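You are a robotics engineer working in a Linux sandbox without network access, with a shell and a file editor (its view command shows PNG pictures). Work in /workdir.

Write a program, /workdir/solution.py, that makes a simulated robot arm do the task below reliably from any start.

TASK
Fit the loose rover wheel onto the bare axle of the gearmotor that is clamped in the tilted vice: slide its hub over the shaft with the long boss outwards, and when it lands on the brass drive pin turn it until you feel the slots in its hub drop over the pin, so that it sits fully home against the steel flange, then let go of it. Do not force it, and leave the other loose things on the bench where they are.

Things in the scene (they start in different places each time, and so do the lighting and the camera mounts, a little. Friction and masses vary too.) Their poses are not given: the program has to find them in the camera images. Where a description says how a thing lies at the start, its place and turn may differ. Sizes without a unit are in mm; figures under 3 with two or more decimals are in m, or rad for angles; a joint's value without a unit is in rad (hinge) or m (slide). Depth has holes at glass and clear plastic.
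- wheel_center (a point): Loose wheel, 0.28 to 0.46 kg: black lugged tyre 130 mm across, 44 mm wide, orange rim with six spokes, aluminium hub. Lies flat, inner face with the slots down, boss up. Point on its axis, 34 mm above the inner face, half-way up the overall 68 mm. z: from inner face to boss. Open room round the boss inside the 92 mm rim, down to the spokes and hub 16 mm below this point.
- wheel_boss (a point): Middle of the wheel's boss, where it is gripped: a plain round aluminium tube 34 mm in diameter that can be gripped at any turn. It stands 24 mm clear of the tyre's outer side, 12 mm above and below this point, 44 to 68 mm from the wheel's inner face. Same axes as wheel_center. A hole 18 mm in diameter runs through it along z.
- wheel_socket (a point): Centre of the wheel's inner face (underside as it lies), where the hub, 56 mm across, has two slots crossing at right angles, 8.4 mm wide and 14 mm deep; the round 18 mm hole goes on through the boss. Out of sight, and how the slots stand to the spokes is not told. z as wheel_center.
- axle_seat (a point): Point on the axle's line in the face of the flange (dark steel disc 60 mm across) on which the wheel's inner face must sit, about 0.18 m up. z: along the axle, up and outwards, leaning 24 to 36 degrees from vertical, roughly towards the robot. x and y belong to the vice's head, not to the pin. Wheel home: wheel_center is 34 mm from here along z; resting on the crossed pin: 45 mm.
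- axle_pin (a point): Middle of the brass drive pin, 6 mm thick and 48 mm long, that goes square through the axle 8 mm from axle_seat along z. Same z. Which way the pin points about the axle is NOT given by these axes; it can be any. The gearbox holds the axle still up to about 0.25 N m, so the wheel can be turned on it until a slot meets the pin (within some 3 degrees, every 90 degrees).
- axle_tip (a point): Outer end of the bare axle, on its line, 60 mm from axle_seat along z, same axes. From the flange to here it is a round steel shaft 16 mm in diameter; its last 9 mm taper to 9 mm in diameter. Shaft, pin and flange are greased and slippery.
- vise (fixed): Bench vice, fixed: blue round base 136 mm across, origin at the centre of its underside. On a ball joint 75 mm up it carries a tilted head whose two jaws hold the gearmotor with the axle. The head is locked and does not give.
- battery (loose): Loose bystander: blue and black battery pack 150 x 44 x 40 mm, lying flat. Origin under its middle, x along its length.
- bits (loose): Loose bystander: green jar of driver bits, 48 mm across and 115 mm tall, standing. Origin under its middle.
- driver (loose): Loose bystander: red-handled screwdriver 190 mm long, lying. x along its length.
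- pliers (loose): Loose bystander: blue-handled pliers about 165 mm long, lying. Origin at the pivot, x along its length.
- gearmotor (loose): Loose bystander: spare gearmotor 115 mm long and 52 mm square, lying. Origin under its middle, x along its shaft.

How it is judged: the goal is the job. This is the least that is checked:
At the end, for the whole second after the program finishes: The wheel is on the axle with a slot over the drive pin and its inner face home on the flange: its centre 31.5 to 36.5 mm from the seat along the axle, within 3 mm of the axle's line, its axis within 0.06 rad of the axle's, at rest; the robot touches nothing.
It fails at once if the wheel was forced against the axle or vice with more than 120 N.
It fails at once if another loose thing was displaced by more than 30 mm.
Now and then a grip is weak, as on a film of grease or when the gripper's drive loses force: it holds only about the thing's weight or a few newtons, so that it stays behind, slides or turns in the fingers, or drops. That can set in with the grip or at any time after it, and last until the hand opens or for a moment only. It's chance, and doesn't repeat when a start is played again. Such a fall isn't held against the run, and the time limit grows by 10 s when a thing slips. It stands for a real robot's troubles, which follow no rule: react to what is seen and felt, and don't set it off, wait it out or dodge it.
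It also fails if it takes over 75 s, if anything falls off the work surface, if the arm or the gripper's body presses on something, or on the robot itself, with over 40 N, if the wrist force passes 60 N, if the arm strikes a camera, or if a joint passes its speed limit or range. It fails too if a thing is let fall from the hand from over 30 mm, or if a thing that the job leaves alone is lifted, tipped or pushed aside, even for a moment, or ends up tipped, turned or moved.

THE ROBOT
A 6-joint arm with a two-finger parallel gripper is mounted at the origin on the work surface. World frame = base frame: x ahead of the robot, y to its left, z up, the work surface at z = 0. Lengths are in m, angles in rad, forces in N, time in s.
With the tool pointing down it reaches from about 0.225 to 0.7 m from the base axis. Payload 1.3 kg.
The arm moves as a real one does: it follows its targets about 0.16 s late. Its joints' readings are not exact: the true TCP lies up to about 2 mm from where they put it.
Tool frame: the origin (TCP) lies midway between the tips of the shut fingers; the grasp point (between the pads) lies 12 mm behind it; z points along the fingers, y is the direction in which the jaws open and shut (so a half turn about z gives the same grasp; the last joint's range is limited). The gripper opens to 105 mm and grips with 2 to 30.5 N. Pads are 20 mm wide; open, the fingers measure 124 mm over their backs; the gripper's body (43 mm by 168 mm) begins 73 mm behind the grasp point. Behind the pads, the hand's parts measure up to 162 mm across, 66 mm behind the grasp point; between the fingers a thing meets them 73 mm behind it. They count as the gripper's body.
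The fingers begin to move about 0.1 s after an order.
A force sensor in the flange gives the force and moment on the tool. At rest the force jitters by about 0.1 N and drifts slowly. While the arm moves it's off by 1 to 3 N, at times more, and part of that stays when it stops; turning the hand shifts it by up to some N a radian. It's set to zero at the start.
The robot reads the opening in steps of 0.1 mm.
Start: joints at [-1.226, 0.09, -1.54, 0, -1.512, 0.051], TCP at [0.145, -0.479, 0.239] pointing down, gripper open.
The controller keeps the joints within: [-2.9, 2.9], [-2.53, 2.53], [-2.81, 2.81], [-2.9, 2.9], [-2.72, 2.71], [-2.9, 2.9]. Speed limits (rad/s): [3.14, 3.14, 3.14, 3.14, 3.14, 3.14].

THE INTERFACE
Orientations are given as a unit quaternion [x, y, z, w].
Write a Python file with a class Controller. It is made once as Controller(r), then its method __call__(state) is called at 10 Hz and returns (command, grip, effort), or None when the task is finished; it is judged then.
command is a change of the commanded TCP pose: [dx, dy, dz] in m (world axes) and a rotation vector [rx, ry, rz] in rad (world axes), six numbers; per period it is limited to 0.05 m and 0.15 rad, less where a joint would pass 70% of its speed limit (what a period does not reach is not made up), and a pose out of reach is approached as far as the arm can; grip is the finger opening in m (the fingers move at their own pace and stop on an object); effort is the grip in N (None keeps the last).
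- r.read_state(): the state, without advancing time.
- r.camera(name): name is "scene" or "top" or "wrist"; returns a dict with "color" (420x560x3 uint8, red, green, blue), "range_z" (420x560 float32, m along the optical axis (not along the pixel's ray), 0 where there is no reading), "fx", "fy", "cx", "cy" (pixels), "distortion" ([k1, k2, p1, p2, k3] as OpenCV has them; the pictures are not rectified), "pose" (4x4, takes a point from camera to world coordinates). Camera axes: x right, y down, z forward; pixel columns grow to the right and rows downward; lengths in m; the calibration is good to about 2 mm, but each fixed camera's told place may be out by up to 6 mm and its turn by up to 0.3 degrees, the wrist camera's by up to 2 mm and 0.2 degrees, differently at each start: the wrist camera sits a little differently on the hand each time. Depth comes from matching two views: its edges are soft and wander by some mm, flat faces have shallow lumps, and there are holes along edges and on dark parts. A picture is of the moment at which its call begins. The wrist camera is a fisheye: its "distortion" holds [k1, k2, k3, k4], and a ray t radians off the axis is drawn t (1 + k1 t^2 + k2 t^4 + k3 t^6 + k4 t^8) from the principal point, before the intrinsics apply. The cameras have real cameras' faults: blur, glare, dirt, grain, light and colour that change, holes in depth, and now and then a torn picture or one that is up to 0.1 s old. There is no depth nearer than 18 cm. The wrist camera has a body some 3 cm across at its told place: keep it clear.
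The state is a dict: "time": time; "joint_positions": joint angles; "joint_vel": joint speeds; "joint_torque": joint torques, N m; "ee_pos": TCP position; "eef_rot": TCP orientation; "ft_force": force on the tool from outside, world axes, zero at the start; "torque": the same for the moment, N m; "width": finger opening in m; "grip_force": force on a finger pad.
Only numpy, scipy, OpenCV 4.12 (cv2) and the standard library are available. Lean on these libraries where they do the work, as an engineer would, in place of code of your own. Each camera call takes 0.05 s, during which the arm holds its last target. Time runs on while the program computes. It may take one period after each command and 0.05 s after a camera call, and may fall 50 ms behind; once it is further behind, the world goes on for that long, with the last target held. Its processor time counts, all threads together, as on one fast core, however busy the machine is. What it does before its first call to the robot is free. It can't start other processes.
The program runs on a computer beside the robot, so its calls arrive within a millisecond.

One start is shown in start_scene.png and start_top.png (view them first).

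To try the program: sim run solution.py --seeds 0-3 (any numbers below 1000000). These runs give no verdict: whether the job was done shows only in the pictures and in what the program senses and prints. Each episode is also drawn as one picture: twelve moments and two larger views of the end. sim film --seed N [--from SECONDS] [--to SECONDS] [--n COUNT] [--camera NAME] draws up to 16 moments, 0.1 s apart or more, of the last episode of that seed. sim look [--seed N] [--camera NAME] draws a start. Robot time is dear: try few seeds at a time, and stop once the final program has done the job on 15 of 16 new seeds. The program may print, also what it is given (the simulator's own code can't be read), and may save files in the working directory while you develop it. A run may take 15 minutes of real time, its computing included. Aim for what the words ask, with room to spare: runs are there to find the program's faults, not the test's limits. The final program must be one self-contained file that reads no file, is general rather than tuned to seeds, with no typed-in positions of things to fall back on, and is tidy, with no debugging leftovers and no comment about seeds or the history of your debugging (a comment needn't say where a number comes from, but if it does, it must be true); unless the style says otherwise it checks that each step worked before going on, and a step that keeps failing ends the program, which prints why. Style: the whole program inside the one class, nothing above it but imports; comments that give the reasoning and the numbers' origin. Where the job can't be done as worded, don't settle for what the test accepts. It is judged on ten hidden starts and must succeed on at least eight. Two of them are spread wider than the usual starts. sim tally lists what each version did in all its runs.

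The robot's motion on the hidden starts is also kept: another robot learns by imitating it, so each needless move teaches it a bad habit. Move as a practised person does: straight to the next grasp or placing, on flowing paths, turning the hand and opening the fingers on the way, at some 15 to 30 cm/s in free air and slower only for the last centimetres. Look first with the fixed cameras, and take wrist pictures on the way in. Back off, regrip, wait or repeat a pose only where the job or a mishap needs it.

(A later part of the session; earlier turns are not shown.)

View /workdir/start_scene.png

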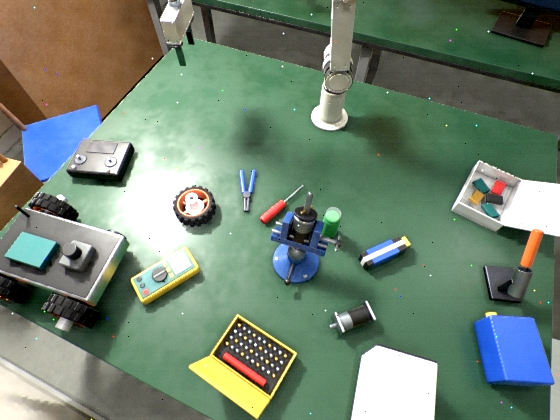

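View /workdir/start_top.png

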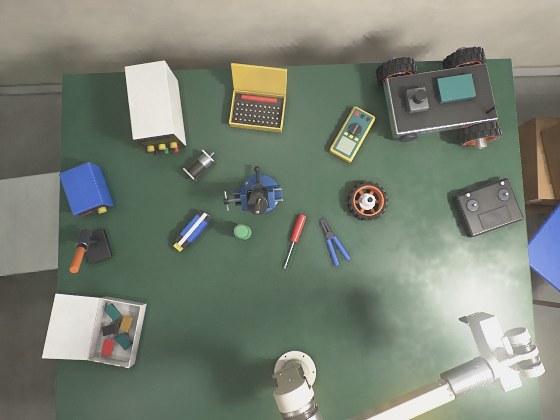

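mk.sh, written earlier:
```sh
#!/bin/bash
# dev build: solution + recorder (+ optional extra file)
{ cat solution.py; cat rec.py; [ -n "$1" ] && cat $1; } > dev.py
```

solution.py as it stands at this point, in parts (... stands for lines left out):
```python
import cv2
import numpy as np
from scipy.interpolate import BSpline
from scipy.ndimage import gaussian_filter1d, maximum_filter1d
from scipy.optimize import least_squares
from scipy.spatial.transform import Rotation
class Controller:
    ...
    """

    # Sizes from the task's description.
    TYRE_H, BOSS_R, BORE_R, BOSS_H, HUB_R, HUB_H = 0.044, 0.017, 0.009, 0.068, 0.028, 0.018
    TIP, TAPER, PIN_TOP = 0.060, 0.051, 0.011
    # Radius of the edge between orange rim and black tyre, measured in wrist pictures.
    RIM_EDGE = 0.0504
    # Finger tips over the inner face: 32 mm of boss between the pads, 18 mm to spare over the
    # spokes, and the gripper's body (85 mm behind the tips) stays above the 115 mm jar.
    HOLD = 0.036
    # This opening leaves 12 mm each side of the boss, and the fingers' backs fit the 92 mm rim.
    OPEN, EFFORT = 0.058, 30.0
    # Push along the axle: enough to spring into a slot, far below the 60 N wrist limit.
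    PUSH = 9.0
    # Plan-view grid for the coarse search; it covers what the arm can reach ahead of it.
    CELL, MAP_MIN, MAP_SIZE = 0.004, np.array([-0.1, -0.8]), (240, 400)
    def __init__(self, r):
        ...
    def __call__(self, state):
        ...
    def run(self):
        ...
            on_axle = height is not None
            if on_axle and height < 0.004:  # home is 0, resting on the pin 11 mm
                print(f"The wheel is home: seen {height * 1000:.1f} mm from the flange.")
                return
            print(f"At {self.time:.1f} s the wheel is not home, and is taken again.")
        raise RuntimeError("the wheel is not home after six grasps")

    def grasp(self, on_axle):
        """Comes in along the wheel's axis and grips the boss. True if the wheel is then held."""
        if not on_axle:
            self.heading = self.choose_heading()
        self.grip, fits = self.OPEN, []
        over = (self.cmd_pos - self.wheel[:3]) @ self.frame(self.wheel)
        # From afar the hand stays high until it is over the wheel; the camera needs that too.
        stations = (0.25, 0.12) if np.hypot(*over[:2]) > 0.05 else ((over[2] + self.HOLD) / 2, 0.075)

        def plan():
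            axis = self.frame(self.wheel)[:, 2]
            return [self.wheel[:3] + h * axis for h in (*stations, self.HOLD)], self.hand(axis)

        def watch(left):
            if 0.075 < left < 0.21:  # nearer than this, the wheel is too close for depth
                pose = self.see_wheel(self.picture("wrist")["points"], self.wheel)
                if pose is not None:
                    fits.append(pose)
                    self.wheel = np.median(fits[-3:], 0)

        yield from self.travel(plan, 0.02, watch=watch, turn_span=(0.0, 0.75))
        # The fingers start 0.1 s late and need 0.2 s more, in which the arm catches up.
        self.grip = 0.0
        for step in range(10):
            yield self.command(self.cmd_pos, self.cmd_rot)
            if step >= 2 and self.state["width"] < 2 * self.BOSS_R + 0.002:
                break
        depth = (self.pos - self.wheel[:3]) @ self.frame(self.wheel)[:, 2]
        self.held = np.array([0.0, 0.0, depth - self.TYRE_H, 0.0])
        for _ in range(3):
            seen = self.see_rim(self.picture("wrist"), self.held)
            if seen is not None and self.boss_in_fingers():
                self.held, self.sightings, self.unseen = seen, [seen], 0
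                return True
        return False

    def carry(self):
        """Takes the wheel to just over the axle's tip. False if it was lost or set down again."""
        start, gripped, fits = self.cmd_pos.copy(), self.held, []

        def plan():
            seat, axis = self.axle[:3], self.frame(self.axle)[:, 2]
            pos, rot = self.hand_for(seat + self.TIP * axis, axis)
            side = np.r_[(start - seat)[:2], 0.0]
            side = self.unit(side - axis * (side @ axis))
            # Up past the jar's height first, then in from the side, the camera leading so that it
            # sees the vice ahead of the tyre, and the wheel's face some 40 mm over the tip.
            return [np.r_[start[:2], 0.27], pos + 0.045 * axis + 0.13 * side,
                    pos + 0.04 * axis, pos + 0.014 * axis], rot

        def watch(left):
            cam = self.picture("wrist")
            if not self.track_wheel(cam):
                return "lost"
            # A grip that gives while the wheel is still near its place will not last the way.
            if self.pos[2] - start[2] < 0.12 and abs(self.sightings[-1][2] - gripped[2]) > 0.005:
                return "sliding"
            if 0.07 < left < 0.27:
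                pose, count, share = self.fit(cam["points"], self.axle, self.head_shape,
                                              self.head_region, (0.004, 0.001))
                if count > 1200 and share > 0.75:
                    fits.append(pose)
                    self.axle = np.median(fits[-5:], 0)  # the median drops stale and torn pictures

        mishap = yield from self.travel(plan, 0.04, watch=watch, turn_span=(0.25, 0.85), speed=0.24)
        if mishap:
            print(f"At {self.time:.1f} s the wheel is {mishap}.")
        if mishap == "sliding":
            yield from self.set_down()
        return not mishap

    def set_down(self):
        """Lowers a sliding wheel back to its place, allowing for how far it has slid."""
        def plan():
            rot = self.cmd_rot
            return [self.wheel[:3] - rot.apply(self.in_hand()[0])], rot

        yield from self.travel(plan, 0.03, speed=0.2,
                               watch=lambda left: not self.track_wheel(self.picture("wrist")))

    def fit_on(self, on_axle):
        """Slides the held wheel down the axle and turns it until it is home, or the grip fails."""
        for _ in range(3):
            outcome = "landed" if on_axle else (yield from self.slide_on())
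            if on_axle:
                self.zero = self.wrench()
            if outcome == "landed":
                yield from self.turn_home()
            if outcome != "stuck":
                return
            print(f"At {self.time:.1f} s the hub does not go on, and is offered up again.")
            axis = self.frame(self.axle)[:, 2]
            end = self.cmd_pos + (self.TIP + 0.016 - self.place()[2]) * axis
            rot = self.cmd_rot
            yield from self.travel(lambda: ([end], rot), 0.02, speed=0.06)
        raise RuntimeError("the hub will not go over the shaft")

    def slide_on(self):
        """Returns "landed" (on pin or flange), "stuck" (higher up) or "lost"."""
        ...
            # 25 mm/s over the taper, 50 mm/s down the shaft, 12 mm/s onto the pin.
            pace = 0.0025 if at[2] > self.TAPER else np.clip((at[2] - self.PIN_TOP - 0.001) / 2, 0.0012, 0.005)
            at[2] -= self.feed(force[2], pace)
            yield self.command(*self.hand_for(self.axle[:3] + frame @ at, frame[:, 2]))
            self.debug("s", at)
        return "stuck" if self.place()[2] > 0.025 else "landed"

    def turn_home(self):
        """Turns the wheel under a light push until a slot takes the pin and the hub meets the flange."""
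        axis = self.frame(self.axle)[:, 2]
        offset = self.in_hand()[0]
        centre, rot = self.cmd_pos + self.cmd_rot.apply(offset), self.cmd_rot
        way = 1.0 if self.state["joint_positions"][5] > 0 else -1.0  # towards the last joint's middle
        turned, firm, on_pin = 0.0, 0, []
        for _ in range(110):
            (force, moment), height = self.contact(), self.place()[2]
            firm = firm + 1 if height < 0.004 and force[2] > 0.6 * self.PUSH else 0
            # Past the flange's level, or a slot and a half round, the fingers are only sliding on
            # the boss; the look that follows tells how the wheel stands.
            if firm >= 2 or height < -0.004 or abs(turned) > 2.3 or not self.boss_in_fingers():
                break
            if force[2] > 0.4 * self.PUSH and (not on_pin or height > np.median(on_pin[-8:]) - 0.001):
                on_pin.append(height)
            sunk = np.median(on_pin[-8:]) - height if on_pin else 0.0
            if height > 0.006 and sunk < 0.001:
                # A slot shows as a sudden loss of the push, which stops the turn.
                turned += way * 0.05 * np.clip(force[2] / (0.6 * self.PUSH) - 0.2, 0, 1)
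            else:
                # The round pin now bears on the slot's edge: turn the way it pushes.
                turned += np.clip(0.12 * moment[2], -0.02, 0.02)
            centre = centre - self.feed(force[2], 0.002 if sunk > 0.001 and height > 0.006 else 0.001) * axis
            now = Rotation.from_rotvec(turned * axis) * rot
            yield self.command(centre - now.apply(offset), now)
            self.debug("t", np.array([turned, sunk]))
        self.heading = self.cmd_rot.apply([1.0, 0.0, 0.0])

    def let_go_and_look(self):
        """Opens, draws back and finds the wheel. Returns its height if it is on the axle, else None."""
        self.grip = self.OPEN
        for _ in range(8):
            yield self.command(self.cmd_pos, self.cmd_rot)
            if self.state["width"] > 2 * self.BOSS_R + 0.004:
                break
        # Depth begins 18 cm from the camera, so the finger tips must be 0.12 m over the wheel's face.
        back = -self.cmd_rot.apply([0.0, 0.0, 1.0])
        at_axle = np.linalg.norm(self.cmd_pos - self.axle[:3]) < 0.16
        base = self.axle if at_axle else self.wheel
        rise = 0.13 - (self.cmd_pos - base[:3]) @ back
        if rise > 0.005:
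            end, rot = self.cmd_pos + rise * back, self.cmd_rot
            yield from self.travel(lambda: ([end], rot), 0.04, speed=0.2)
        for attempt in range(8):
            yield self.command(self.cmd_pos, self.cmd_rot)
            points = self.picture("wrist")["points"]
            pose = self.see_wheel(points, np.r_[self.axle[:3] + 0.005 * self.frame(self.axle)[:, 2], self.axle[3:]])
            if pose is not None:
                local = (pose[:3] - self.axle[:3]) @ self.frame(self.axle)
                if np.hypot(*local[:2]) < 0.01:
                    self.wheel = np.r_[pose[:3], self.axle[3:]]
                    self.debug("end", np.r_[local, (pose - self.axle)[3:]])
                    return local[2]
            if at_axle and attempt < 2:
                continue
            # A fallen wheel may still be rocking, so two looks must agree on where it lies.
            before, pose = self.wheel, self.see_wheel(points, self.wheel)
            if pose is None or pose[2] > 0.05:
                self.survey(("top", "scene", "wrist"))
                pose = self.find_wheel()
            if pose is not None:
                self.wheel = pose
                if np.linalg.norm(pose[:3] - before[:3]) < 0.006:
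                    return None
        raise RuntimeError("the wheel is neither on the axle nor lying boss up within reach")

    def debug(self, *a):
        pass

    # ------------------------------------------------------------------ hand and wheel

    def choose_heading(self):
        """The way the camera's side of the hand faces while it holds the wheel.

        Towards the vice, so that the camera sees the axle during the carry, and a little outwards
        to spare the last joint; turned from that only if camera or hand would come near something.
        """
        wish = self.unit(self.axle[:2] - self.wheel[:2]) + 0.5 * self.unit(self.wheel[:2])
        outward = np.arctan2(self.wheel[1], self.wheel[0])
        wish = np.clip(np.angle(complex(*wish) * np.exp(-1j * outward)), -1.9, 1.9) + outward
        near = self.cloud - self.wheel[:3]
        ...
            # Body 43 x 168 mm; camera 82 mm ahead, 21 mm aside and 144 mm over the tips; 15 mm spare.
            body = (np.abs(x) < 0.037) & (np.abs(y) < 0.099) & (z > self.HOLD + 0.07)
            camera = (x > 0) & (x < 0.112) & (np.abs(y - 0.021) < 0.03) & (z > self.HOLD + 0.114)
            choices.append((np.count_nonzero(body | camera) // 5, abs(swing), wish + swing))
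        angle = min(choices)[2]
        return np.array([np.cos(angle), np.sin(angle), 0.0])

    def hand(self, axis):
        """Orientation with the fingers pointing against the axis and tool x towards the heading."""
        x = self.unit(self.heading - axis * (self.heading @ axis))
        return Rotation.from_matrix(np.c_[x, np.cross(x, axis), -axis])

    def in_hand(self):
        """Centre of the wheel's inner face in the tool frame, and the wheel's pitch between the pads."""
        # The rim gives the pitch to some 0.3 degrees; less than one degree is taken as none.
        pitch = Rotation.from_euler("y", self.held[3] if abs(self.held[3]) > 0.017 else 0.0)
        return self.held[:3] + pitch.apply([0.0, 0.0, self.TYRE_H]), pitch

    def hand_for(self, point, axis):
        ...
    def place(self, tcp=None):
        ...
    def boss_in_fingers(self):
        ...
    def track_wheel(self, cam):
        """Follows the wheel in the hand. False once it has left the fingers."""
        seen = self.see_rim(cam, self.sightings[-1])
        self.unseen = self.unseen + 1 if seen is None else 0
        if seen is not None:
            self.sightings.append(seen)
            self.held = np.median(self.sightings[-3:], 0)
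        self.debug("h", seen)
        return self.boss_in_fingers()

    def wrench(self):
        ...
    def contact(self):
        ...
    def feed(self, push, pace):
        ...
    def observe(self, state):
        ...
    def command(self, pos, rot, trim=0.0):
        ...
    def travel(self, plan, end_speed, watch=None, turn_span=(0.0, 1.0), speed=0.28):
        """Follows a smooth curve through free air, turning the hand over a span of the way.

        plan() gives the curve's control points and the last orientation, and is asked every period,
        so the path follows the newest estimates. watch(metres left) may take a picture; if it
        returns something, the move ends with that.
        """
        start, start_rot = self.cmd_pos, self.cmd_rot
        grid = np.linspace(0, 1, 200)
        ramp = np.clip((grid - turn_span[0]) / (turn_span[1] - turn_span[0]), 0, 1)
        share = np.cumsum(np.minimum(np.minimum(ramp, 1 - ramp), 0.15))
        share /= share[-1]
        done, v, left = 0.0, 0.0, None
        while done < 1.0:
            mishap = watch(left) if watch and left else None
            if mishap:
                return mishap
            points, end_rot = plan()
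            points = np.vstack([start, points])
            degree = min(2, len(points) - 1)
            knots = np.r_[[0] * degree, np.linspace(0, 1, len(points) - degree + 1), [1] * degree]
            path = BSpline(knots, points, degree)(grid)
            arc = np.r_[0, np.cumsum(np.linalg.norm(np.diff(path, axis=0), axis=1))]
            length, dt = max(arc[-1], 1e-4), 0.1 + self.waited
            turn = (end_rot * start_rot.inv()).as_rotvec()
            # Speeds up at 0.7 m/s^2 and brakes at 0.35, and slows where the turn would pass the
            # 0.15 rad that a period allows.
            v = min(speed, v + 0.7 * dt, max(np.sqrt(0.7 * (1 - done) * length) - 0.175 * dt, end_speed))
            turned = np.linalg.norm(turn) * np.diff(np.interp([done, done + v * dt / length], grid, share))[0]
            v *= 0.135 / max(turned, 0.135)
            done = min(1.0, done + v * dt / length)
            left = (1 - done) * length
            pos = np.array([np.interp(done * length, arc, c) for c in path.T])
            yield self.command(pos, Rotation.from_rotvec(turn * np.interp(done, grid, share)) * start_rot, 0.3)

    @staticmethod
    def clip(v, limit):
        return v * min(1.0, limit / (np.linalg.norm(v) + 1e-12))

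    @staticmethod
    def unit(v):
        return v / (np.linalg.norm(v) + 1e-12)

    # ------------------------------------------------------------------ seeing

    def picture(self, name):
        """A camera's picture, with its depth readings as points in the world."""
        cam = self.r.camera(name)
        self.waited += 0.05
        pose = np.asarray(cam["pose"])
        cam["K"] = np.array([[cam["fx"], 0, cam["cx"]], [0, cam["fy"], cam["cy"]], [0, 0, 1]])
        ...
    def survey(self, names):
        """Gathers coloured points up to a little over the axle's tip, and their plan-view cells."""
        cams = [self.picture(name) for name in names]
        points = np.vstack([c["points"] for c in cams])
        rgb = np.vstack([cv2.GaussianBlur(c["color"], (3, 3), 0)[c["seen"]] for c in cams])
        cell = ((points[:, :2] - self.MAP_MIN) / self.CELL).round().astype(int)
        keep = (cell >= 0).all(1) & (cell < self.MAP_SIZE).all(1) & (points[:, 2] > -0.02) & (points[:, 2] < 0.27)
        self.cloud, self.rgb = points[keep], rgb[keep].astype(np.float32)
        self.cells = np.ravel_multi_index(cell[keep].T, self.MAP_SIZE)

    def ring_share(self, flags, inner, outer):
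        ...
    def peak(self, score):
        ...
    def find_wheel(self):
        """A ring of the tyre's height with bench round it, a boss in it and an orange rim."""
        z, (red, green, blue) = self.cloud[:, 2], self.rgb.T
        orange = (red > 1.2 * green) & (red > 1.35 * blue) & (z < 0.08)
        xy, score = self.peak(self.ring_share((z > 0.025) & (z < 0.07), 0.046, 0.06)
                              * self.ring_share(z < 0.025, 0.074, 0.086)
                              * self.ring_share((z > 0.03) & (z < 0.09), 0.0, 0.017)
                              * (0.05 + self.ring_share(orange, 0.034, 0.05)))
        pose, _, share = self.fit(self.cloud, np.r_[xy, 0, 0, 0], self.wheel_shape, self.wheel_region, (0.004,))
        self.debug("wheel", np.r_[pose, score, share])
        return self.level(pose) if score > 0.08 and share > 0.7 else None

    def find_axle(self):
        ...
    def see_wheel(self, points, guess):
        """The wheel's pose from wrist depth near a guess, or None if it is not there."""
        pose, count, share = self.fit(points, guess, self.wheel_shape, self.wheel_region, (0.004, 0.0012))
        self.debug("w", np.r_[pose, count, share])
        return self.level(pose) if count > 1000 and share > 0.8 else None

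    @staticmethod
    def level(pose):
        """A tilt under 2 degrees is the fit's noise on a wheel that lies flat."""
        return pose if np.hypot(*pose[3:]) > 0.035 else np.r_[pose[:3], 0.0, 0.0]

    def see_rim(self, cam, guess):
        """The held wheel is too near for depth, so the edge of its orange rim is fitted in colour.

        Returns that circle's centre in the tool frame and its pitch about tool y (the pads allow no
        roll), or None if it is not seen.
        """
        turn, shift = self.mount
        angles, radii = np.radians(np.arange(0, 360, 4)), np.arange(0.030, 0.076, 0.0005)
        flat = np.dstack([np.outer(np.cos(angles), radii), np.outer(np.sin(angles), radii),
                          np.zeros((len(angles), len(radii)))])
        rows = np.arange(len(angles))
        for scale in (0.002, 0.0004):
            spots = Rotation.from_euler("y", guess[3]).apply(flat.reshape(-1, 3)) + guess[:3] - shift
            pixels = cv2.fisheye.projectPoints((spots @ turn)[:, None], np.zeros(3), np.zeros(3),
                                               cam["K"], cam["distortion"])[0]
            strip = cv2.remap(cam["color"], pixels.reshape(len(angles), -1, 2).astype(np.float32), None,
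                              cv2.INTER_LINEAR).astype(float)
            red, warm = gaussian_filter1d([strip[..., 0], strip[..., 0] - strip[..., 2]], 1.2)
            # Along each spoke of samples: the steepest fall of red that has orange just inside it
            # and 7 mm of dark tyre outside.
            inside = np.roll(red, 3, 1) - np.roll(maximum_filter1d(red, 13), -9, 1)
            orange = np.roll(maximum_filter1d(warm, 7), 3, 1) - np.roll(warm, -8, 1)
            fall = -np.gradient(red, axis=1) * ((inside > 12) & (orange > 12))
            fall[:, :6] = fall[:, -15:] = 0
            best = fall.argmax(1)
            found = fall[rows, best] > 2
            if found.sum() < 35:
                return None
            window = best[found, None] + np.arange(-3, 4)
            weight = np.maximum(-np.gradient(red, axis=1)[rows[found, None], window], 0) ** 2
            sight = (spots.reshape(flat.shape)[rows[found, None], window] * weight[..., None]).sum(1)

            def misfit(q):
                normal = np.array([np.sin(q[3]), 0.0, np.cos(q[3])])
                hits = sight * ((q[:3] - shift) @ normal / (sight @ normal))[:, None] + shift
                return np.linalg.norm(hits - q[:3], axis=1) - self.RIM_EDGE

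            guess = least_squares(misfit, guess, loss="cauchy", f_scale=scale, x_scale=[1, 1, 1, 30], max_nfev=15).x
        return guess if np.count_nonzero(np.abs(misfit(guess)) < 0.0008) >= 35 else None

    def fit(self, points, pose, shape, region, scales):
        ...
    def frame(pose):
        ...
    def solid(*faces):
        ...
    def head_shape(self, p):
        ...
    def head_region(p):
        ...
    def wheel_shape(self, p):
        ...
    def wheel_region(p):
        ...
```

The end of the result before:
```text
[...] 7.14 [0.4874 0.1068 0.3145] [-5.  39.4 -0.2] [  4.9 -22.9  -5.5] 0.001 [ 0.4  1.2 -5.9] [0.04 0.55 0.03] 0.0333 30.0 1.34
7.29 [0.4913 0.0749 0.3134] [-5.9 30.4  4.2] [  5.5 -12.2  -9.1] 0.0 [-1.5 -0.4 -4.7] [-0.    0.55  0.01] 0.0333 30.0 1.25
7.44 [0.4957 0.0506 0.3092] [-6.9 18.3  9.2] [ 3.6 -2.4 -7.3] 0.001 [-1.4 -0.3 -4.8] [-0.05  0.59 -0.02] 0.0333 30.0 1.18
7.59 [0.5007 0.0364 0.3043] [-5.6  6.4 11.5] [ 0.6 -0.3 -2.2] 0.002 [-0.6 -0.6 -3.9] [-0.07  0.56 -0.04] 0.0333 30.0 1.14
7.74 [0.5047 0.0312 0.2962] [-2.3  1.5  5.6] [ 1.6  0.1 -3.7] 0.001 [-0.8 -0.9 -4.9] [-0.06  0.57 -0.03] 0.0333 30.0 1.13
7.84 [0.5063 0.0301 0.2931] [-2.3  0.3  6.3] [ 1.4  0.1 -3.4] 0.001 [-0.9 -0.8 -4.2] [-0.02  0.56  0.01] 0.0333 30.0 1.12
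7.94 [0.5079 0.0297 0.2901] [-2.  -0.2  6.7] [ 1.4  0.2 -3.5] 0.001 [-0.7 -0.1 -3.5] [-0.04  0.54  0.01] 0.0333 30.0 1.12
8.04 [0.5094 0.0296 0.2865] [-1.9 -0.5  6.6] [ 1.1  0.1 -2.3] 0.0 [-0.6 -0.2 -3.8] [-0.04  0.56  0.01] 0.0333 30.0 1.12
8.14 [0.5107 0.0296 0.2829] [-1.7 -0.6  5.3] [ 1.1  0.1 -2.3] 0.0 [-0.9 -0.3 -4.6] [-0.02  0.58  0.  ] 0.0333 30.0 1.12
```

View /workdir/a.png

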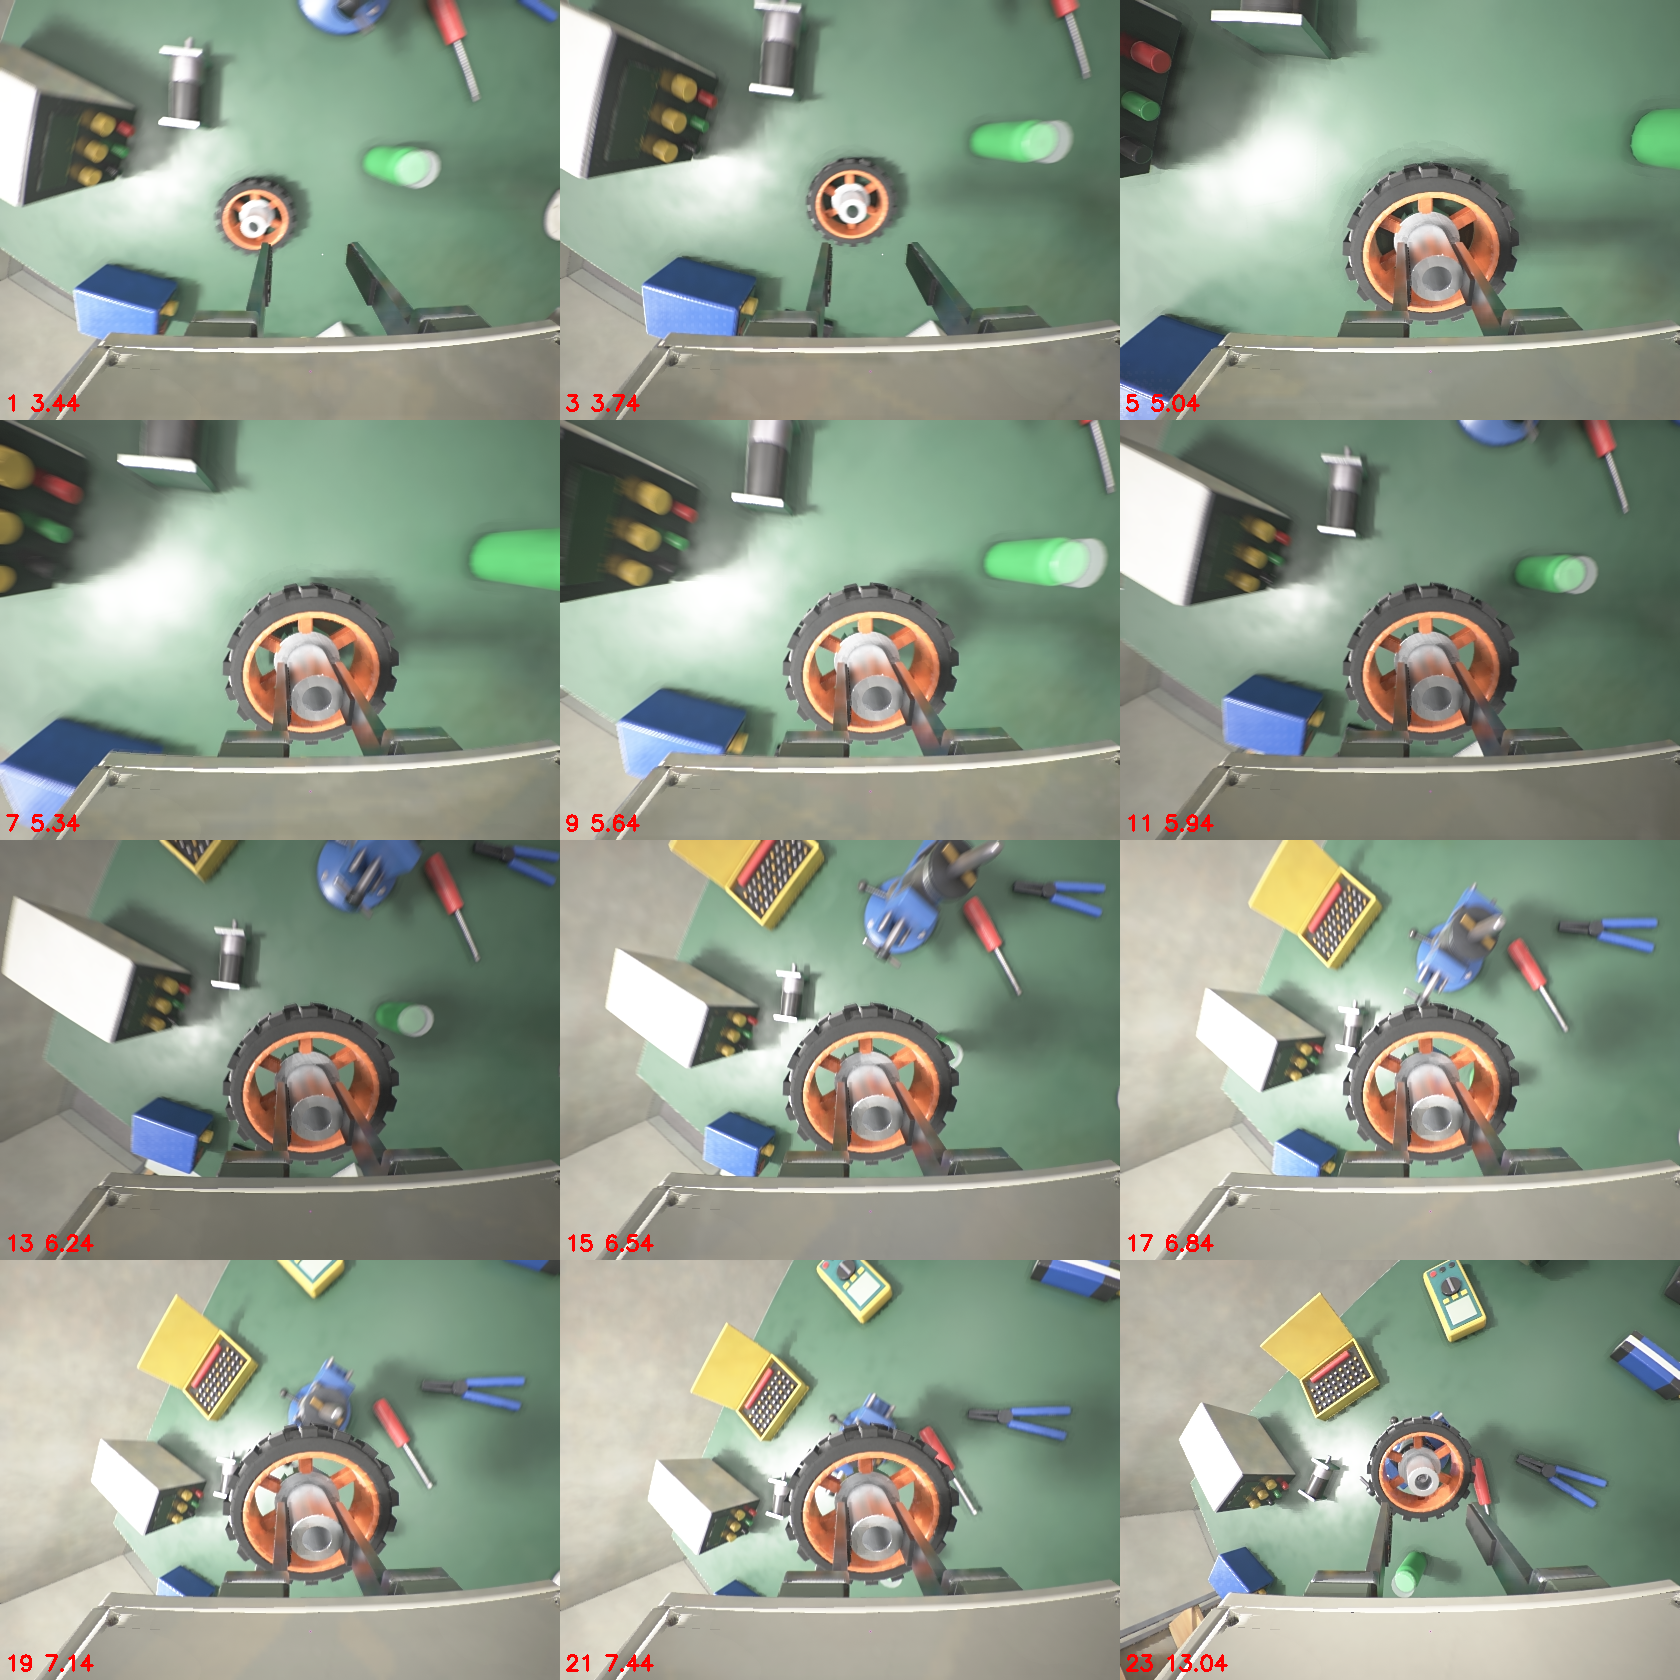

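```bash
cd /workdir; python3 - <<'E'
s=open('solution.py').read()
def rep(a,b):
    global s
    assert s.count(a)==1,(s.count(a),a)
    s=s.replace(a,b)
def between(a,b,new):
    global s
    i=s.index(a); j=s.index(b,i); s=s[:i]+new+s[j:]
rep('''    # Finger tips over the inner face: 32 mm of boss between the pads, 18 mm to spare over the
    # spokes, and the gripper's body (85 mm behind the tips) stays above the 115 mm jar.
    HOLD = 0.036''','''    # Finger tips over the inner face: 30 mm of boss between the pads, 20 mm to spare over the
    # spokes, and the gripper's body (85 mm behind the tips) stays above the 115 mm jar.
    HOLD = 0.038''')
between("    def grasp(self","    def fit_on(",'''    def grasp(self, on_axle):
        """Comes in along the wheel's axis and grips the boss. True if the boss is then held."""
        if not on_axle:
            self.heading = self.choose_heading()
        self.grip, first, fits = self.OPEN, self.wheel, []
        over = (self.cmd_pos - self.wheel[:3]) @ self.frame(self.wheel)
        # From afar the hand stays high until it is over the wheel: clear of the jar, and far enough
        # off for the camera to get depth.
        afar = np.hypot(*over[:2]) > 0.04
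        stations = (0.25, 0.10) if afar else (over[2] - 0.015, 0.075)
        detour = self.over_axle(self.cmd_pos, self.wheel[:3]) if afar else []

        def plan():
            axis = self.frame(self.wheel)[:, 2]
            return detour + [self.wheel[:3] + h * axis for h in (*stations, self.HOLD)], self.hand(axis)

        def watch(left):
            if 0.06 < left < 0.2:
                pose = self.see_wheel(self.picture("wrist")["points"], self.wheel)
                # On the way down, a stale picture would put the wheel below where it can be.
                if pose is not None and pose[2] > first[2] - 0.008:
                    fits.append(pose)
                    self.wheel = self.consensus(fits[-3:], first)

        yield from self.travel(plan, 0.03, watch=watch, turn_span=(0.0, 0.75))
        # The fingers start 0.1 s late and need 0.2 s more, in which the arm catches up.
        self.grip = 0.0
        for _ in range(10):
            self.zero = self.wrench()
            yield self.command(self.cmd_pos, self.cmd_rot)
            if self.state["width"] < 2 * self.BOSS_R + 0.002:
                break
        # The depth camera's bias, some 2 mm, is the same for wheel and axle. So the height of the
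        # grip is taken from depth, and the rim gives the place across the hand and later changes.
        rim_z = (self.pos - self.wheel[:3]) @ self.frame(self.wheel)[:, 2] - self.TYRE_H
        self.held = np.array([0.0, 0.0, rim_z, 0.0])
        seen = self.see_rim(self.picture("wrist"), self.held)
        if seen is not None:
            self.held = seen
        self.rim_bias = np.clip(rim_z - self.held[2], -0.003, 0.003) if fits else 0.0
        self.sightings = [self.held]
        return self.boss_in_fingers()

    def carry(self):
        """Takes the wheel to just over the axle's tip. False if it was lost or set down again."""
        start, gripped, first, fits = self.cmd_pos, self.held, self.axle, []

        def plan():
            seat, axis = self.axle[:3], self.frame(self.axle)[:, 2]
            pos, rot = self.hand_for(seat + self.TIP * axis, axis)
            side = np.r_[(start - seat)[:2], 0.0]
            side = self.unit(side - axis * (side @ axis))
            # Straight up past the jar's height, then in from the side with the wheel's face some
            # 40 mm over the tip, so that the leading camera sees the vice ahead of the tyre.
            return [start + [0, 0, 0.01], np.r_[start[:2], 0.27], pos + 0.045 * axis + 0.13 * side,
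                    pos + 0.04 * axis, pos + 0.014 * axis], rot

        def watch(left):
            cam = self.picture("wrist")
            if not self.track_wheel(cam):
                return "lost"
            # A failing grip is renewed if the wheel's place is nearer than the axle, or if the wheel
            # has swung; a slide late on the way is just allowed for.
            failing = self.sightings[-1][2] - gripped[2] > 0.004 or self.state["grip_force"] < 0.3 * self.EFFORT
            if failing and np.linalg.norm(self.pos - start) < left or abs(self.held[3]) > 0.12:
                return "slipping"
            if 0.07 < left < 0.27:
                pose, count, share = self.fit(cam["points"], self.axle, self.head_shape,
                                              self.head_region, (0.004, 0.001))
                self.debug("a", np.r_[pose, count, share])
                if count > 1500 and share > 0.75:  # a full view has some 3000 points, 90 % agreeing
                    fits.append(pose)
                    self.axle = self.consensus(fits[-5:], first)

        mishap = yield from self.travel(plan, 0.04, watch=watch, turn_span=(0.25, 0.85), speed=0.24)
        if mishap:
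            print(f"At {self.time:.1f} s the wheel is {mishap}.")
        if mishap == "slipping":
            yield from self.set_down()
        return not mishap

    def set_down(self):
        """Takes a slipping wheel back to its place, allowing for how it now sits in the fingers."""
        axis, start = self.frame(self.wheel)[:, 2], self.cmd_pos
        afar = np.linalg.norm((start - self.wheel[:3])[:2]) > 0.03

        def plan():
            pos, rot = self.hand_for(self.wheel[:3] + 0.002 * axis, axis)
            return ([np.r_[pos[:2], max(start[2], 0.27)], pos + 0.02 * axis, pos] if afar else [pos]), rot

        yield from self.travel(plan, 0.03, turn_span=(0.0, 0.8), speed=0.24,
                               watch=lambda left: not self.track_wheel(self.picture("wrist")))

''')
rep('''            outcome = "landed" if on_axle else (yield from self.slide_on())
            if on_axle:
                self.zero = self.wrench()
''','''            outcome = "landed" if on_axle else (yield from self.slide_on())
''')
between("    def turn_home(","    def debug(",'''    def turn_home(self):
        """Turns the wheel under a light push until a slot takes the pin and the hub meets the flange."""
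        axis = self.frame(self.axle)[:, 2]
        # The fingers centre the boss in y; what the camera reads there is its own mounting error.
        offset = self.in_hand()[0] * [1, 0, 1]
        centre, rot = self.cmd_pos + self.cmd_rot.apply(offset), self.cmd_rot
        way = 1.0 if self.state["joint_positions"][5] > 0 else -1.0  # towards the last joint's middle
        turned, firm, on_pin = 0.0, 0, []
        for _ in range(110):
            (force, moment), height = self.contact(), self.place()[2]
            # Heights are good to 3 mm and pin and flange are 11 mm apart, so half-way tells them apart.
            low = height < self.PIN_TOP / 2
            level = np.median(on_pin[-8:]) if on_pin else height
            entering = low or height < level - 0.001
            firm = firm + 1 if entering and force[2] > 0.6 * self.PUSH else 0
            if firm >= (2 if height < 0.003 else 8) and low:
                break
            # Well past the flange's level, or a slot and a half round, the fingers are only sliding
            # on the boss; the look that follows tells how the wheel stands.
            if (height < -0.007 or abs(turned) > 2.3 or abs(self.state["joint_positions"][5]) > 2.75
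                    or not self.boss_in_fingers()):
                break
            if firm >= 8:  # it only settled a little, and still rides on the pin
                on_pin, firm = [], 0
            if entering:
                # The round pin bears on the slot's edge: turn the way it pushes.
                turned += np.clip(0.12 * moment[2], -0.02, 0.02)
            else:
                if force[2] > 0.4 * self.PUSH:
                    on_pin.append(height)
                # Sliding on the pin takes 0.1 N m; twice that is the edge of a slot left behind.
                if way * moment[2] < -0.2:
                    way = -way
                # A slot shows as a loss of the push, which slows and stops the turn.
                turned += way * 0.05 * np.clip(force[2] / (0.6 * self.PUSH) - 0.2, 0, 1)
            centre = centre - self.feed(force[2], 0.002 if entering and not low else 0.001) * axis
            now = Rotation.from_rotvec(turned * axis) * rot
            yield self.command(centre - now.apply(offset), now)
            self.debug("t", np.array([turned, level]))

    def let_go_and_look(self):
        """Opens, draws back and finds the wheel. Returns its height if it is on the axle, else None."""
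        self.grip, self.heading = self.OPEN, self.cmd_rot.apply([1.0, 0.0, 0.0])
        for _ in range(8):
            yield self.command(self.cmd_pos, self.cmd_rot)
            if self.state["width"] > 2 * self.BOSS_R + 0.004:
                break
        # Depth begins 18 cm from the camera, so the finger tips go 0.13 m over the wheel's inner face.
        back, axis = -self.cmd_rot.apply([0.0, 0.0, 1.0]), self.frame(self.axle)[:, 2]
        at_axle = np.linalg.norm(self.cmd_pos - self.axle[:3] - self.TIP * axis) < 0.09
        rise = 0.13 - ((self.cmd_pos - self.axle[:3]) @ axis if at_axle else self.cmd_pos[2] - self.wheel[2])
        if rise > 0.005:
            end, rot = self.cmd_pos + rise * back, self.cmd_rot
            yield from self.travel(lambda: ([end], rot), 0.04, speed=0.2)
        for attempt in range(10):
            yield self.command(self.cmd_pos, self.cmd_rot)
            points = self.picture("wrist")["points"]
            for guess in (0.005, 0.03) if at_axle else ():
                pose = self.see_wheel(points, np.r_[self.axle[:3] + guess * axis, self.axle[3:]])
                if pose is not None:
                    self.wheel = np.r_[pose[:3], self.axle[3:]]
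                    return (pose[:3] - self.axle[:3]) @ axis
            if at_axle and attempt < 2:
                continue
            # A fallen wheel may still be moving, so it must be seen twice at one place.
            before = self.wheel
            pose = self.see_wheel(points, before) if before[2] < 0.05 else None
            if pose is None:
                self.survey(("top", "scene", "wrist"))
                pose = self.find_wheel()
            if pose is not None:
                self.wheel = pose
                if np.linalg.norm(pose[:3] - before[:3]) < 0.008:
                    return None
        raise RuntimeError("the wheel is neither on the axle nor lying boss up within reach")

''')
rep('''        return self.held[:3] + pitch.apply([0.0, 0.0, self.TYRE_H]), pitch''','''        return self.held[:3] + pitch.apply([0.0, 0.0, self.TYRE_H + self.rim_bias]), pitch''')
rep('''        self.unseen = self.unseen + 1 if seen is None else 0
''','')
rep('''    def hand(self, axis):''','''    def over_axle(self, start, goal):
        """A control point, if one is needed, that keeps the fingers over the axle's tip on the way."""
        tip = self.axle[:3] + self.TIP * self.frame(self.axle)[:, 2]
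        line = (goal - start)[:2]
        share = (tip - start)[:2] @ line / (line @ line)
        nearest = start[:2] + share * line
        if 0 < share < 1 and np.linalg.norm(nearest - tip[:2]) < 0.11:
            return [np.r_[nearest, tip[2] + 0.07]]
        return []

    def hand(self, axis):''')
between("            length, dt = max(arc[-1]","            turned = np.linalg","""            length, dt = max(arc[-1], 1e-4), 0.1 + min(self.waited, 0.05)
            turn = (end_rot * start_rot.inv()).as_rotvec()
            # Speeds up at 0.6 m/s^2, takes bends at 0.7 and brakes for them and the end at 0.35;
            # slower still where the turn would pass the 0.15 rad that a period allows.
            legs = np.diff(arc)[:, None] + 1e-9
            bend = np.linalg.norm(np.diff(np.diff(path, axis=0) / legs, axis=0) / legs[1:], axis=1)
            squared = np.r_[np.maximum(0.7 / (bend + 1e-3), 0.01), 0.0] + 0.7 * (arc[1:] - done * length)
            allowed = np.sqrt(squared[arc[1:] >= done * length].min(initial=1.0)) - 0.175 * dt
            v = min(speed, v + 0.6 * dt, max(allowed, end_speed))
""")
rep('''    @staticmethod
    def clip(''','''    @staticmethod
    def consensus(fits, earlier):
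        """The median, which drops a stale or torn picture; the earlier estimate breaks a tie."""
        return np.median(fits if len(fits) % 2 else fits + [earlier], 0)

    @staticmethod
    def clip(''')
rep('''        self.cloud, self.rgb =''','''        tool = (points - self.pos) @ self.rot.as_matrix()
        keep &= (tool[:, 2] > 0.01) | (np.hypot(tool[:, 0], tool[:, 1]) > 0.11)  # not the hand itself
        self.cloud, self.rgb =''')
rep('''        return self.level(pose) if score > 0.08 and share > 0.7 else None''','''        if score < 0.08 or share < 0.7:  # a wheel in full view scores 0.6 to 0.9, with 90 % agreeing
            return None
        # These cameras cannot tell a tilt under 5 degrees, and such a wheel lies on the bench.
        return pose if np.hypot(*pose[3:]) > 0.09 else np.r_[pose[:2], 0.0, 0.0, 0.0]''')
between("        return self.level(pose) if count","    def see_rim",'''        if count < 1500 or share < 0.85:  # a full view has over 3000 points, 95 % agreeing
            return None
        return pose if np.hypot(*pose[3:]) > 0.02 else np.r_[pose[:3], 0.0, 0.0]  # less is noise

''')
open('solution.py','w').write(s)
E
rm d/r*; ./mk.sh; sim run dev.py --seeds 4-9 > o.txt; grep -v '^    [hst] ' o.txt
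```

```text
seed 4: ran (13.39 s, 0.14 s of it while the program computed)
  peaks (forces smoothed over 0.04 s; joint_speed as a share of its limit): {'wrist_N': 8.92, 'joint_speed': 0.33}
  printed:
    axle 0.0 [   0.6352   -0.0001    0.1877   -0.5186    0.1683 1405.        0.9559]
    wheel 0.0 [ 0.576  -0.3184 -0.0012  0.0332 -0.016   0.8698  0.9482]
    w 2.1 [   0.5797   -0.3195   -0.0048    0.0031   -0.     3465.        0.9596]
    w 2.2 [   0.5797   -0.3202   -0.0045    0.0004    0.0019 3407.        0.9545]
    w 2.4 [   0.5796   -0.3201   -0.0044    0.0045   -0.0005 3649.        0.9548]
    w 2.5 [   0.5799   -0.3201   -0.0042    0.0038   -0.0002 3986.        0.9624]
    w 2.7 [   0.5798   -0.3203   -0.0041    0.0023   -0.0003 4350.        0.9669]
    w 2.8 [   0.58     -0.3201   -0.0039    0.0023   -0.0016 5244.        0.964 ]
    a 5.3 [   0.6414   -0.0016    0.1824   -0.4897    0.1687 3098.        0.9832]
    a 5.4 [   0.6419   -0.0015    0.1826   -0.4848    0.1691 3896.        0.9141]
    a 5.6 [   0.6419   -0.0017    0.1825   -0.4871    0.1716 4070.        0.8984]
    a 5.7 [   0.642    -0.0021    0.1826   -0.4862    0.1689 3471.        0.9065]
    a 5.9 [   0.6421   -0.0021    0.1827   -0.4846    0.1674 2946.        0.905 ]
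    w 12.0 [   0.6401   -0.0024    0.1816   -0.4877    0.1705 5389.        0.9623]
    The wheel is home: seen -0.0 mm from the flange.
    /workdir/d/r64_49_17649.pkl
seed 5: ran (13.08 s, 0.13 s of it while the program computed)
  peaks (forces smoothed over 0.04 s; joint_speed as a share of its limit): {'wrist_N': 9.61, 'joint_speed': 0.35}
  printed:
    axle 0.0 [   0.5825   -0.0569    0.1927   -0.4476    0.0603 1350.        0.8963]
    wheel 0.0 [ 0.556  -0.397  -0.0015  0.0181  0.0001  0.6824  0.9343]
    w 2.1 [   0.556    -0.3956   -0.002     0.0026   -0.0035 3444.        0.9478]
    w 2.2 [   0.5559   -0.3951   -0.0019   -0.0001   -0.0005 3398.        0.9574]
    w 2.4 [   0.5563   -0.395    -0.0018   -0.        0.0003 3608.        0.9626]
    w 2.5 [   0.5561   -0.3946   -0.0019   -0.001    -0.0057 4015.        0.9612]
    w 2.7 [   0.5562   -0.3947   -0.0018    0.0017   -0.0028 4455.        0.9502]
    w 2.8 [   0.5564   -0.3948   -0.0018   -0.0003   -0.0009 5237.        0.9706]
    a 5.3 [   0.5847   -0.056     0.1917   -0.423     0.0757 2623.        0.9649]
    a 5.4 [   0.5848   -0.0557    0.1916   -0.4194    0.0783 3828.        0.9178]
    a 5.6 [   0.5845   -0.0557    0.1917   -0.4192    0.0722 3916.        0.9196]
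    a 5.7 [   0.5844   -0.0558    0.1919   -0.4146    0.0707 3365.        0.9034]
    a 5.9 [   0.584    -0.0554    0.1916   -0.4156    0.0719 2907.        0.9092]
    w 11.7 [   0.5827   -0.056     0.1906   -0.4202    0.0711 5339.        0.9659]
    The wheel is home: seen -0.3 mm from the flange.
    /workdir/d/r58_44_17650.pkl
seed 6: ran (13.97 s, 0.17 s of it while the program computed)
  peaks (forces smoothed over 0.04 s; joint_speed as a share of its limit): {'wrist_N': 17.05, 'joint_speed': 0.34}
  printed:
    axle 0.0 [   0.5399    0.061     0.1816   -0.5554    0.0372 1400.        0.9   ]
    wheel 0.0 [ 0.5315  0.2632 -0.0011  0.0008  0.0057  0.8414  0.9663]
    w 3.5 [   0.5241    0.2636   -0.0011   -0.0048    0.0021 2717.        0.9603]
    w 3.7 [   0.5239    0.2638   -0.001     0.0016   -0.0005 3217.        0.9503]
    w 3.8 [   0.5239    0.2636   -0.0007    0.0011   -0.0004 3809.        0.9659]
    w 4.0 [   0.5241    0.2638   -0.0005    0.001    -0.0008 4906.        0.9715]
    a 5.8 [ 0.5399  0.061   0.1816 -0.5554  0.0372  0.      0.    ]
    a 6.0 [  0.5312   0.0622   0.1798  -0.5708   0.0657 757.       0.9657]
    a 6.1 [   0.5326    0.0616    0.1798   -0.5778    0.0563 3904.        0.9603]
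    a 6.3 [   0.5328    0.0614    0.1795   -0.5738    0.0561 4961.        0.9379]
    a 6.4 [   0.533     0.0616    0.1793   -0.5771    0.0561 4284.        0.9076]
    a 6.6 [   0.5331    0.0614    0.1789   -0.5748    0.0576 3557.        0.9115]
    w 12.6 [   0.5321    0.0613    0.1774   -0.5745    0.0555 5458.        0.9615]
    The wheel is home: seen -1.2 mm from the flange.
    /workdir/d/r53_56_17645.pkl
seed 7: ran (15.97 s, 0.12 s of it while the program computed)
  peaks (forces smoothed over 0.04 s; joint_speed as a share of its limit): {'wrist_N': 13.95, 'joint_speed': 0.3}
  printed:
    axle 0.0 [   0.6224    0.169     0.1931   -0.4784    0.0826 1708.        0.9544]
    wheel 0.0 [ 0.4706  0.4047  0.0036 -0.0153 -0.0054  0.9165  0.9454]
    w 3.7 [   0.468     0.4053   -0.0022   -0.0002   -0.0012 3288.        0.9666]
    w 3.8 [   0.4682    0.4052   -0.002     0.0013    0.0003 3449.        0.9507]
    w 4.0 [   0.468     0.4047   -0.0019    0.004    -0.0006 3661.        0.9645]
    w 4.1 [   0.4681    0.4045   -0.0018    0.0018    0.0007 4053.        0.9645]
    w 4.3 [   0.4683    0.4046   -0.0018    0.0036    0.0021 4368.        0.9492]
    w 4.4 [   0.4683    0.4047   -0.0016    0.0034   -0.0026 5122.        0.9727]
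    a 6.4 [ 0.6224  0.169   0.1931 -0.4784  0.0826  0.      0.    ]
    a 6.6 [   0.6229    0.1671    0.1874   -0.4521    0.0951 2173.        0.949 ]
    a 6.7 [   0.6228    0.1669    0.1873   -0.4521    0.1011 3833.        0.884 ]
    a 6.9 [   0.6232    0.1667    0.1876   -0.4527    0.0981 3748.        0.8867]
    a 7.0 [   0.6231    0.1666    0.1874   -0.4589    0.0979 3312.        0.8929]
    a 7.2 [   0.6229    0.1671    0.1872   -0.4552    0.1017 2890.        0.8769]
    w 14.6 [   0.6233    0.1653    0.1876   -0.455     0.1033 5419.        0.9626]
    The wheel is home: seen -0.2 mm from the flange.
    /workdir/d/r62_66_17652.pkl
seed 8: ran (15.97 s, 0.07 s of it while the program computed)
  peaks (forces smoothed over 0.04 s; joint_speed as a share of its limit): {'wrist_N': 15.86, 'joint_speed': 0.39}
  printed:
    axle 0.0 [   0.5578    0.059     0.1855   -0.5137   -0.1455 1444.        0.9418]
    wheel 0.0 [ 0.5203  0.4329 -0.      0.0268  0.0012  0.899   0.9539]
    w 3.7 [   0.5109    0.4385   -0.0022    0.0019    0.0025 2484.        0.9517]
    w 3.9 [   0.5106    0.4387   -0.002     0.0021    0.0001 3041.        0.9632]
    w 4.0 [   0.5106    0.4385   -0.0019    0.0032   -0.0009 3554.        0.9606]
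    w 4.2 [   0.5102    0.438    -0.0017    0.0008    0.0031 3905.        0.9462]
    w 4.3 [   0.5102    0.4384   -0.0016    0.0047    0.0008 4290.        0.9664]
    w 4.5 [   0.5105    0.4382   -0.0015    0.0019    0.0017 5070.        0.9559]
    a 7.1 [   0.548     0.0624    0.1806   -0.5554   -0.1351 2433.        0.9573]
    a 7.2 [   0.5483    0.0624    0.1804   -0.5482   -0.1252 4030.        0.8988]
    a 7.4 [   0.5487    0.0625    0.1799   -0.5413   -0.1306 4239.        0.9095]
    a 7.5 [   0.5489    0.0625    0.1796   -0.5434   -0.1275 3791.        0.8986]
    a 7.7 [   0.5492    0.0627    0.1794   -0.5435   -0.1248 3136.        0.8839]
    w 14.6 [   0.5484    0.061     0.1783   -0.5442   -0.1245 5444.        0.9743]
    The wheel is home: seen -1.1 mm from the flange.
    /workdir/d/r54_56_17697.pkl
seed 9: stopped at 32.76 s: the program stopped with an error, or used up its computing time (32.76 s, 0.21 s of it while the program computed)
  peaks (forces smoothed over 0.04 s; joint_speed as a share of its limit): {'wrist_N': 6.49, 'joint_speed': 0.36}
  printed:
    Traceback (most recent call last):
      File "/workdir/dev.py", line 652, in __call__
        pickle.dump(dict(log=s._log, pics=s._r.pics, axle=s.axle), open(name, 'wb')); print(name)
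        ~~~~~~~~~~~^^^^^^^^^^^^^^^^^^^^^^^^^^^^^^^^^^^^^^^^^^^^^^^^^^^^^^^^^^^^^^^^^
    OSError: [Errno 27] File too large
    axle 0.0 [   0.56      0.0325    0.1859   -0.4753   -0.0909 1459.        0.8616]
    wheel 0.0 [ 0.562   0.2094 -0.0021 -0.0146 -0.02    0.4915  0.9331]
    w 3.5 [   0.5571    0.2028    0.0006    0.0024    0.0026 2328.        0.9523]
    w 3.6 [   0.557     0.2028    0.0007    0.0023    0.002  2849.        0.9425]
    w 3.8 [   0.5569    0.2028    0.0006    0.0007    0.002  3437.        0.9477]
    w 3.9 [   0.5569    0.2032    0.0006    0.0026    0.0025 4293.        0.9679]
    At 5.8 s the wheel is slipping.
    w 8.3 [   0.5579    0.2032    0.0002    0.0027    0.0014 4934.        0.9787]
    At 8.3 s the wheel is not home, and is taken again.
    w 8.5 [   0.5579    0.203     0.0002    0.0021    0.0011 4977.        0.9733]
    a 10.4 [ 0.56    0.0325  0.1859 -0.4753 -0.0909  0.      0.    ]
    a 10.6 [  0.5554   0.029    0.1853  -0.5279  -0.1209 943.       0.9682]
    a 10.7 [   0.5557    0.029     0.1851   -0.5198   -0.1171 4574.        0.9672]
    a 10.9 [   0.5557    0.0288    0.1848   -0.5198   -0.1178 4799.        0.9312]
    a 11.0 [   0.5558    0.0289    0.1845   -0.5208   -0.1129 4051.        0.9305]
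    a 11.2 [   0.5559    0.0288    0.1842   -0.5202   -0.1158 3053.        0.9202]
    At 11.3 s the wheel is slipping.
    w 14.6 [   0.5582    0.2017    0.0002   -0.0004    0.0012 5115.        0.9672]
    At 14.6 s the wheel is not home, and is taken again.
    w 14.8 [   0.558     0.2016    0.0003    0.0007    0.0029 5167.        0.9662]
    At 16.6 s the wheel is slipping.
    w 18.9 [   0.5577    0.2011    0.0003   -0.0009    0.0037 5000.        0.9664]
    At 18.9 s the wheel is not home, and is taken again.
    w 19.0 [   0.558     0.2014    0.0003    0.003    -0.0011 4979.        0.9691]
    At 21.0 s the wheel is slipping.
    w 23.4 [   0.5588    0.2014    0.0001    0.0011    0.0008 4958.        0.969 ]
    At 23.4 s the wheel is not home, and is taken again.
    w 23.6 [   0.5588    0.2014    0.0001    0.0017    0.0007 4948.        0.976 ]
    At 25.5 s the wheel is slipping.
    w 28.1 [   0.5598    0.2007    0.0002    0.0008    0.0028 4908.        0.9558]
    At 28.1 s the wheel is not home, and is taken again.
    w 28.2 [   0.5597    0.2007    0.0001    0.0016    0.0018 4949.        0.9505]
    At 30.2 s the wheel is slipping.
    w 32.7 [   0.5603    0.2004    0.0001    0.0004    0.0033 4794.        0.9737]
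    At 32.7 s the wheel is not home, and is taken again.
    Stopped at 32.7 s: the wheel is not home after six grasps.
seed 4 drawn, picture: /workdir/pics/film_21_4.png
seed 5 drawn, picture: /workdir/pics/film_21_5.png
seed 6 drawn, picture: /workdir/pics/film_21_6.png
seed 7 drawn, picture: /workdir/pics/film_21_7.png
seed 8 drawn, picture: /workdir/pics/film_21_8.png
seed 9 drawn, picture: /workdir/pics/film_21_9.png
6 run
```

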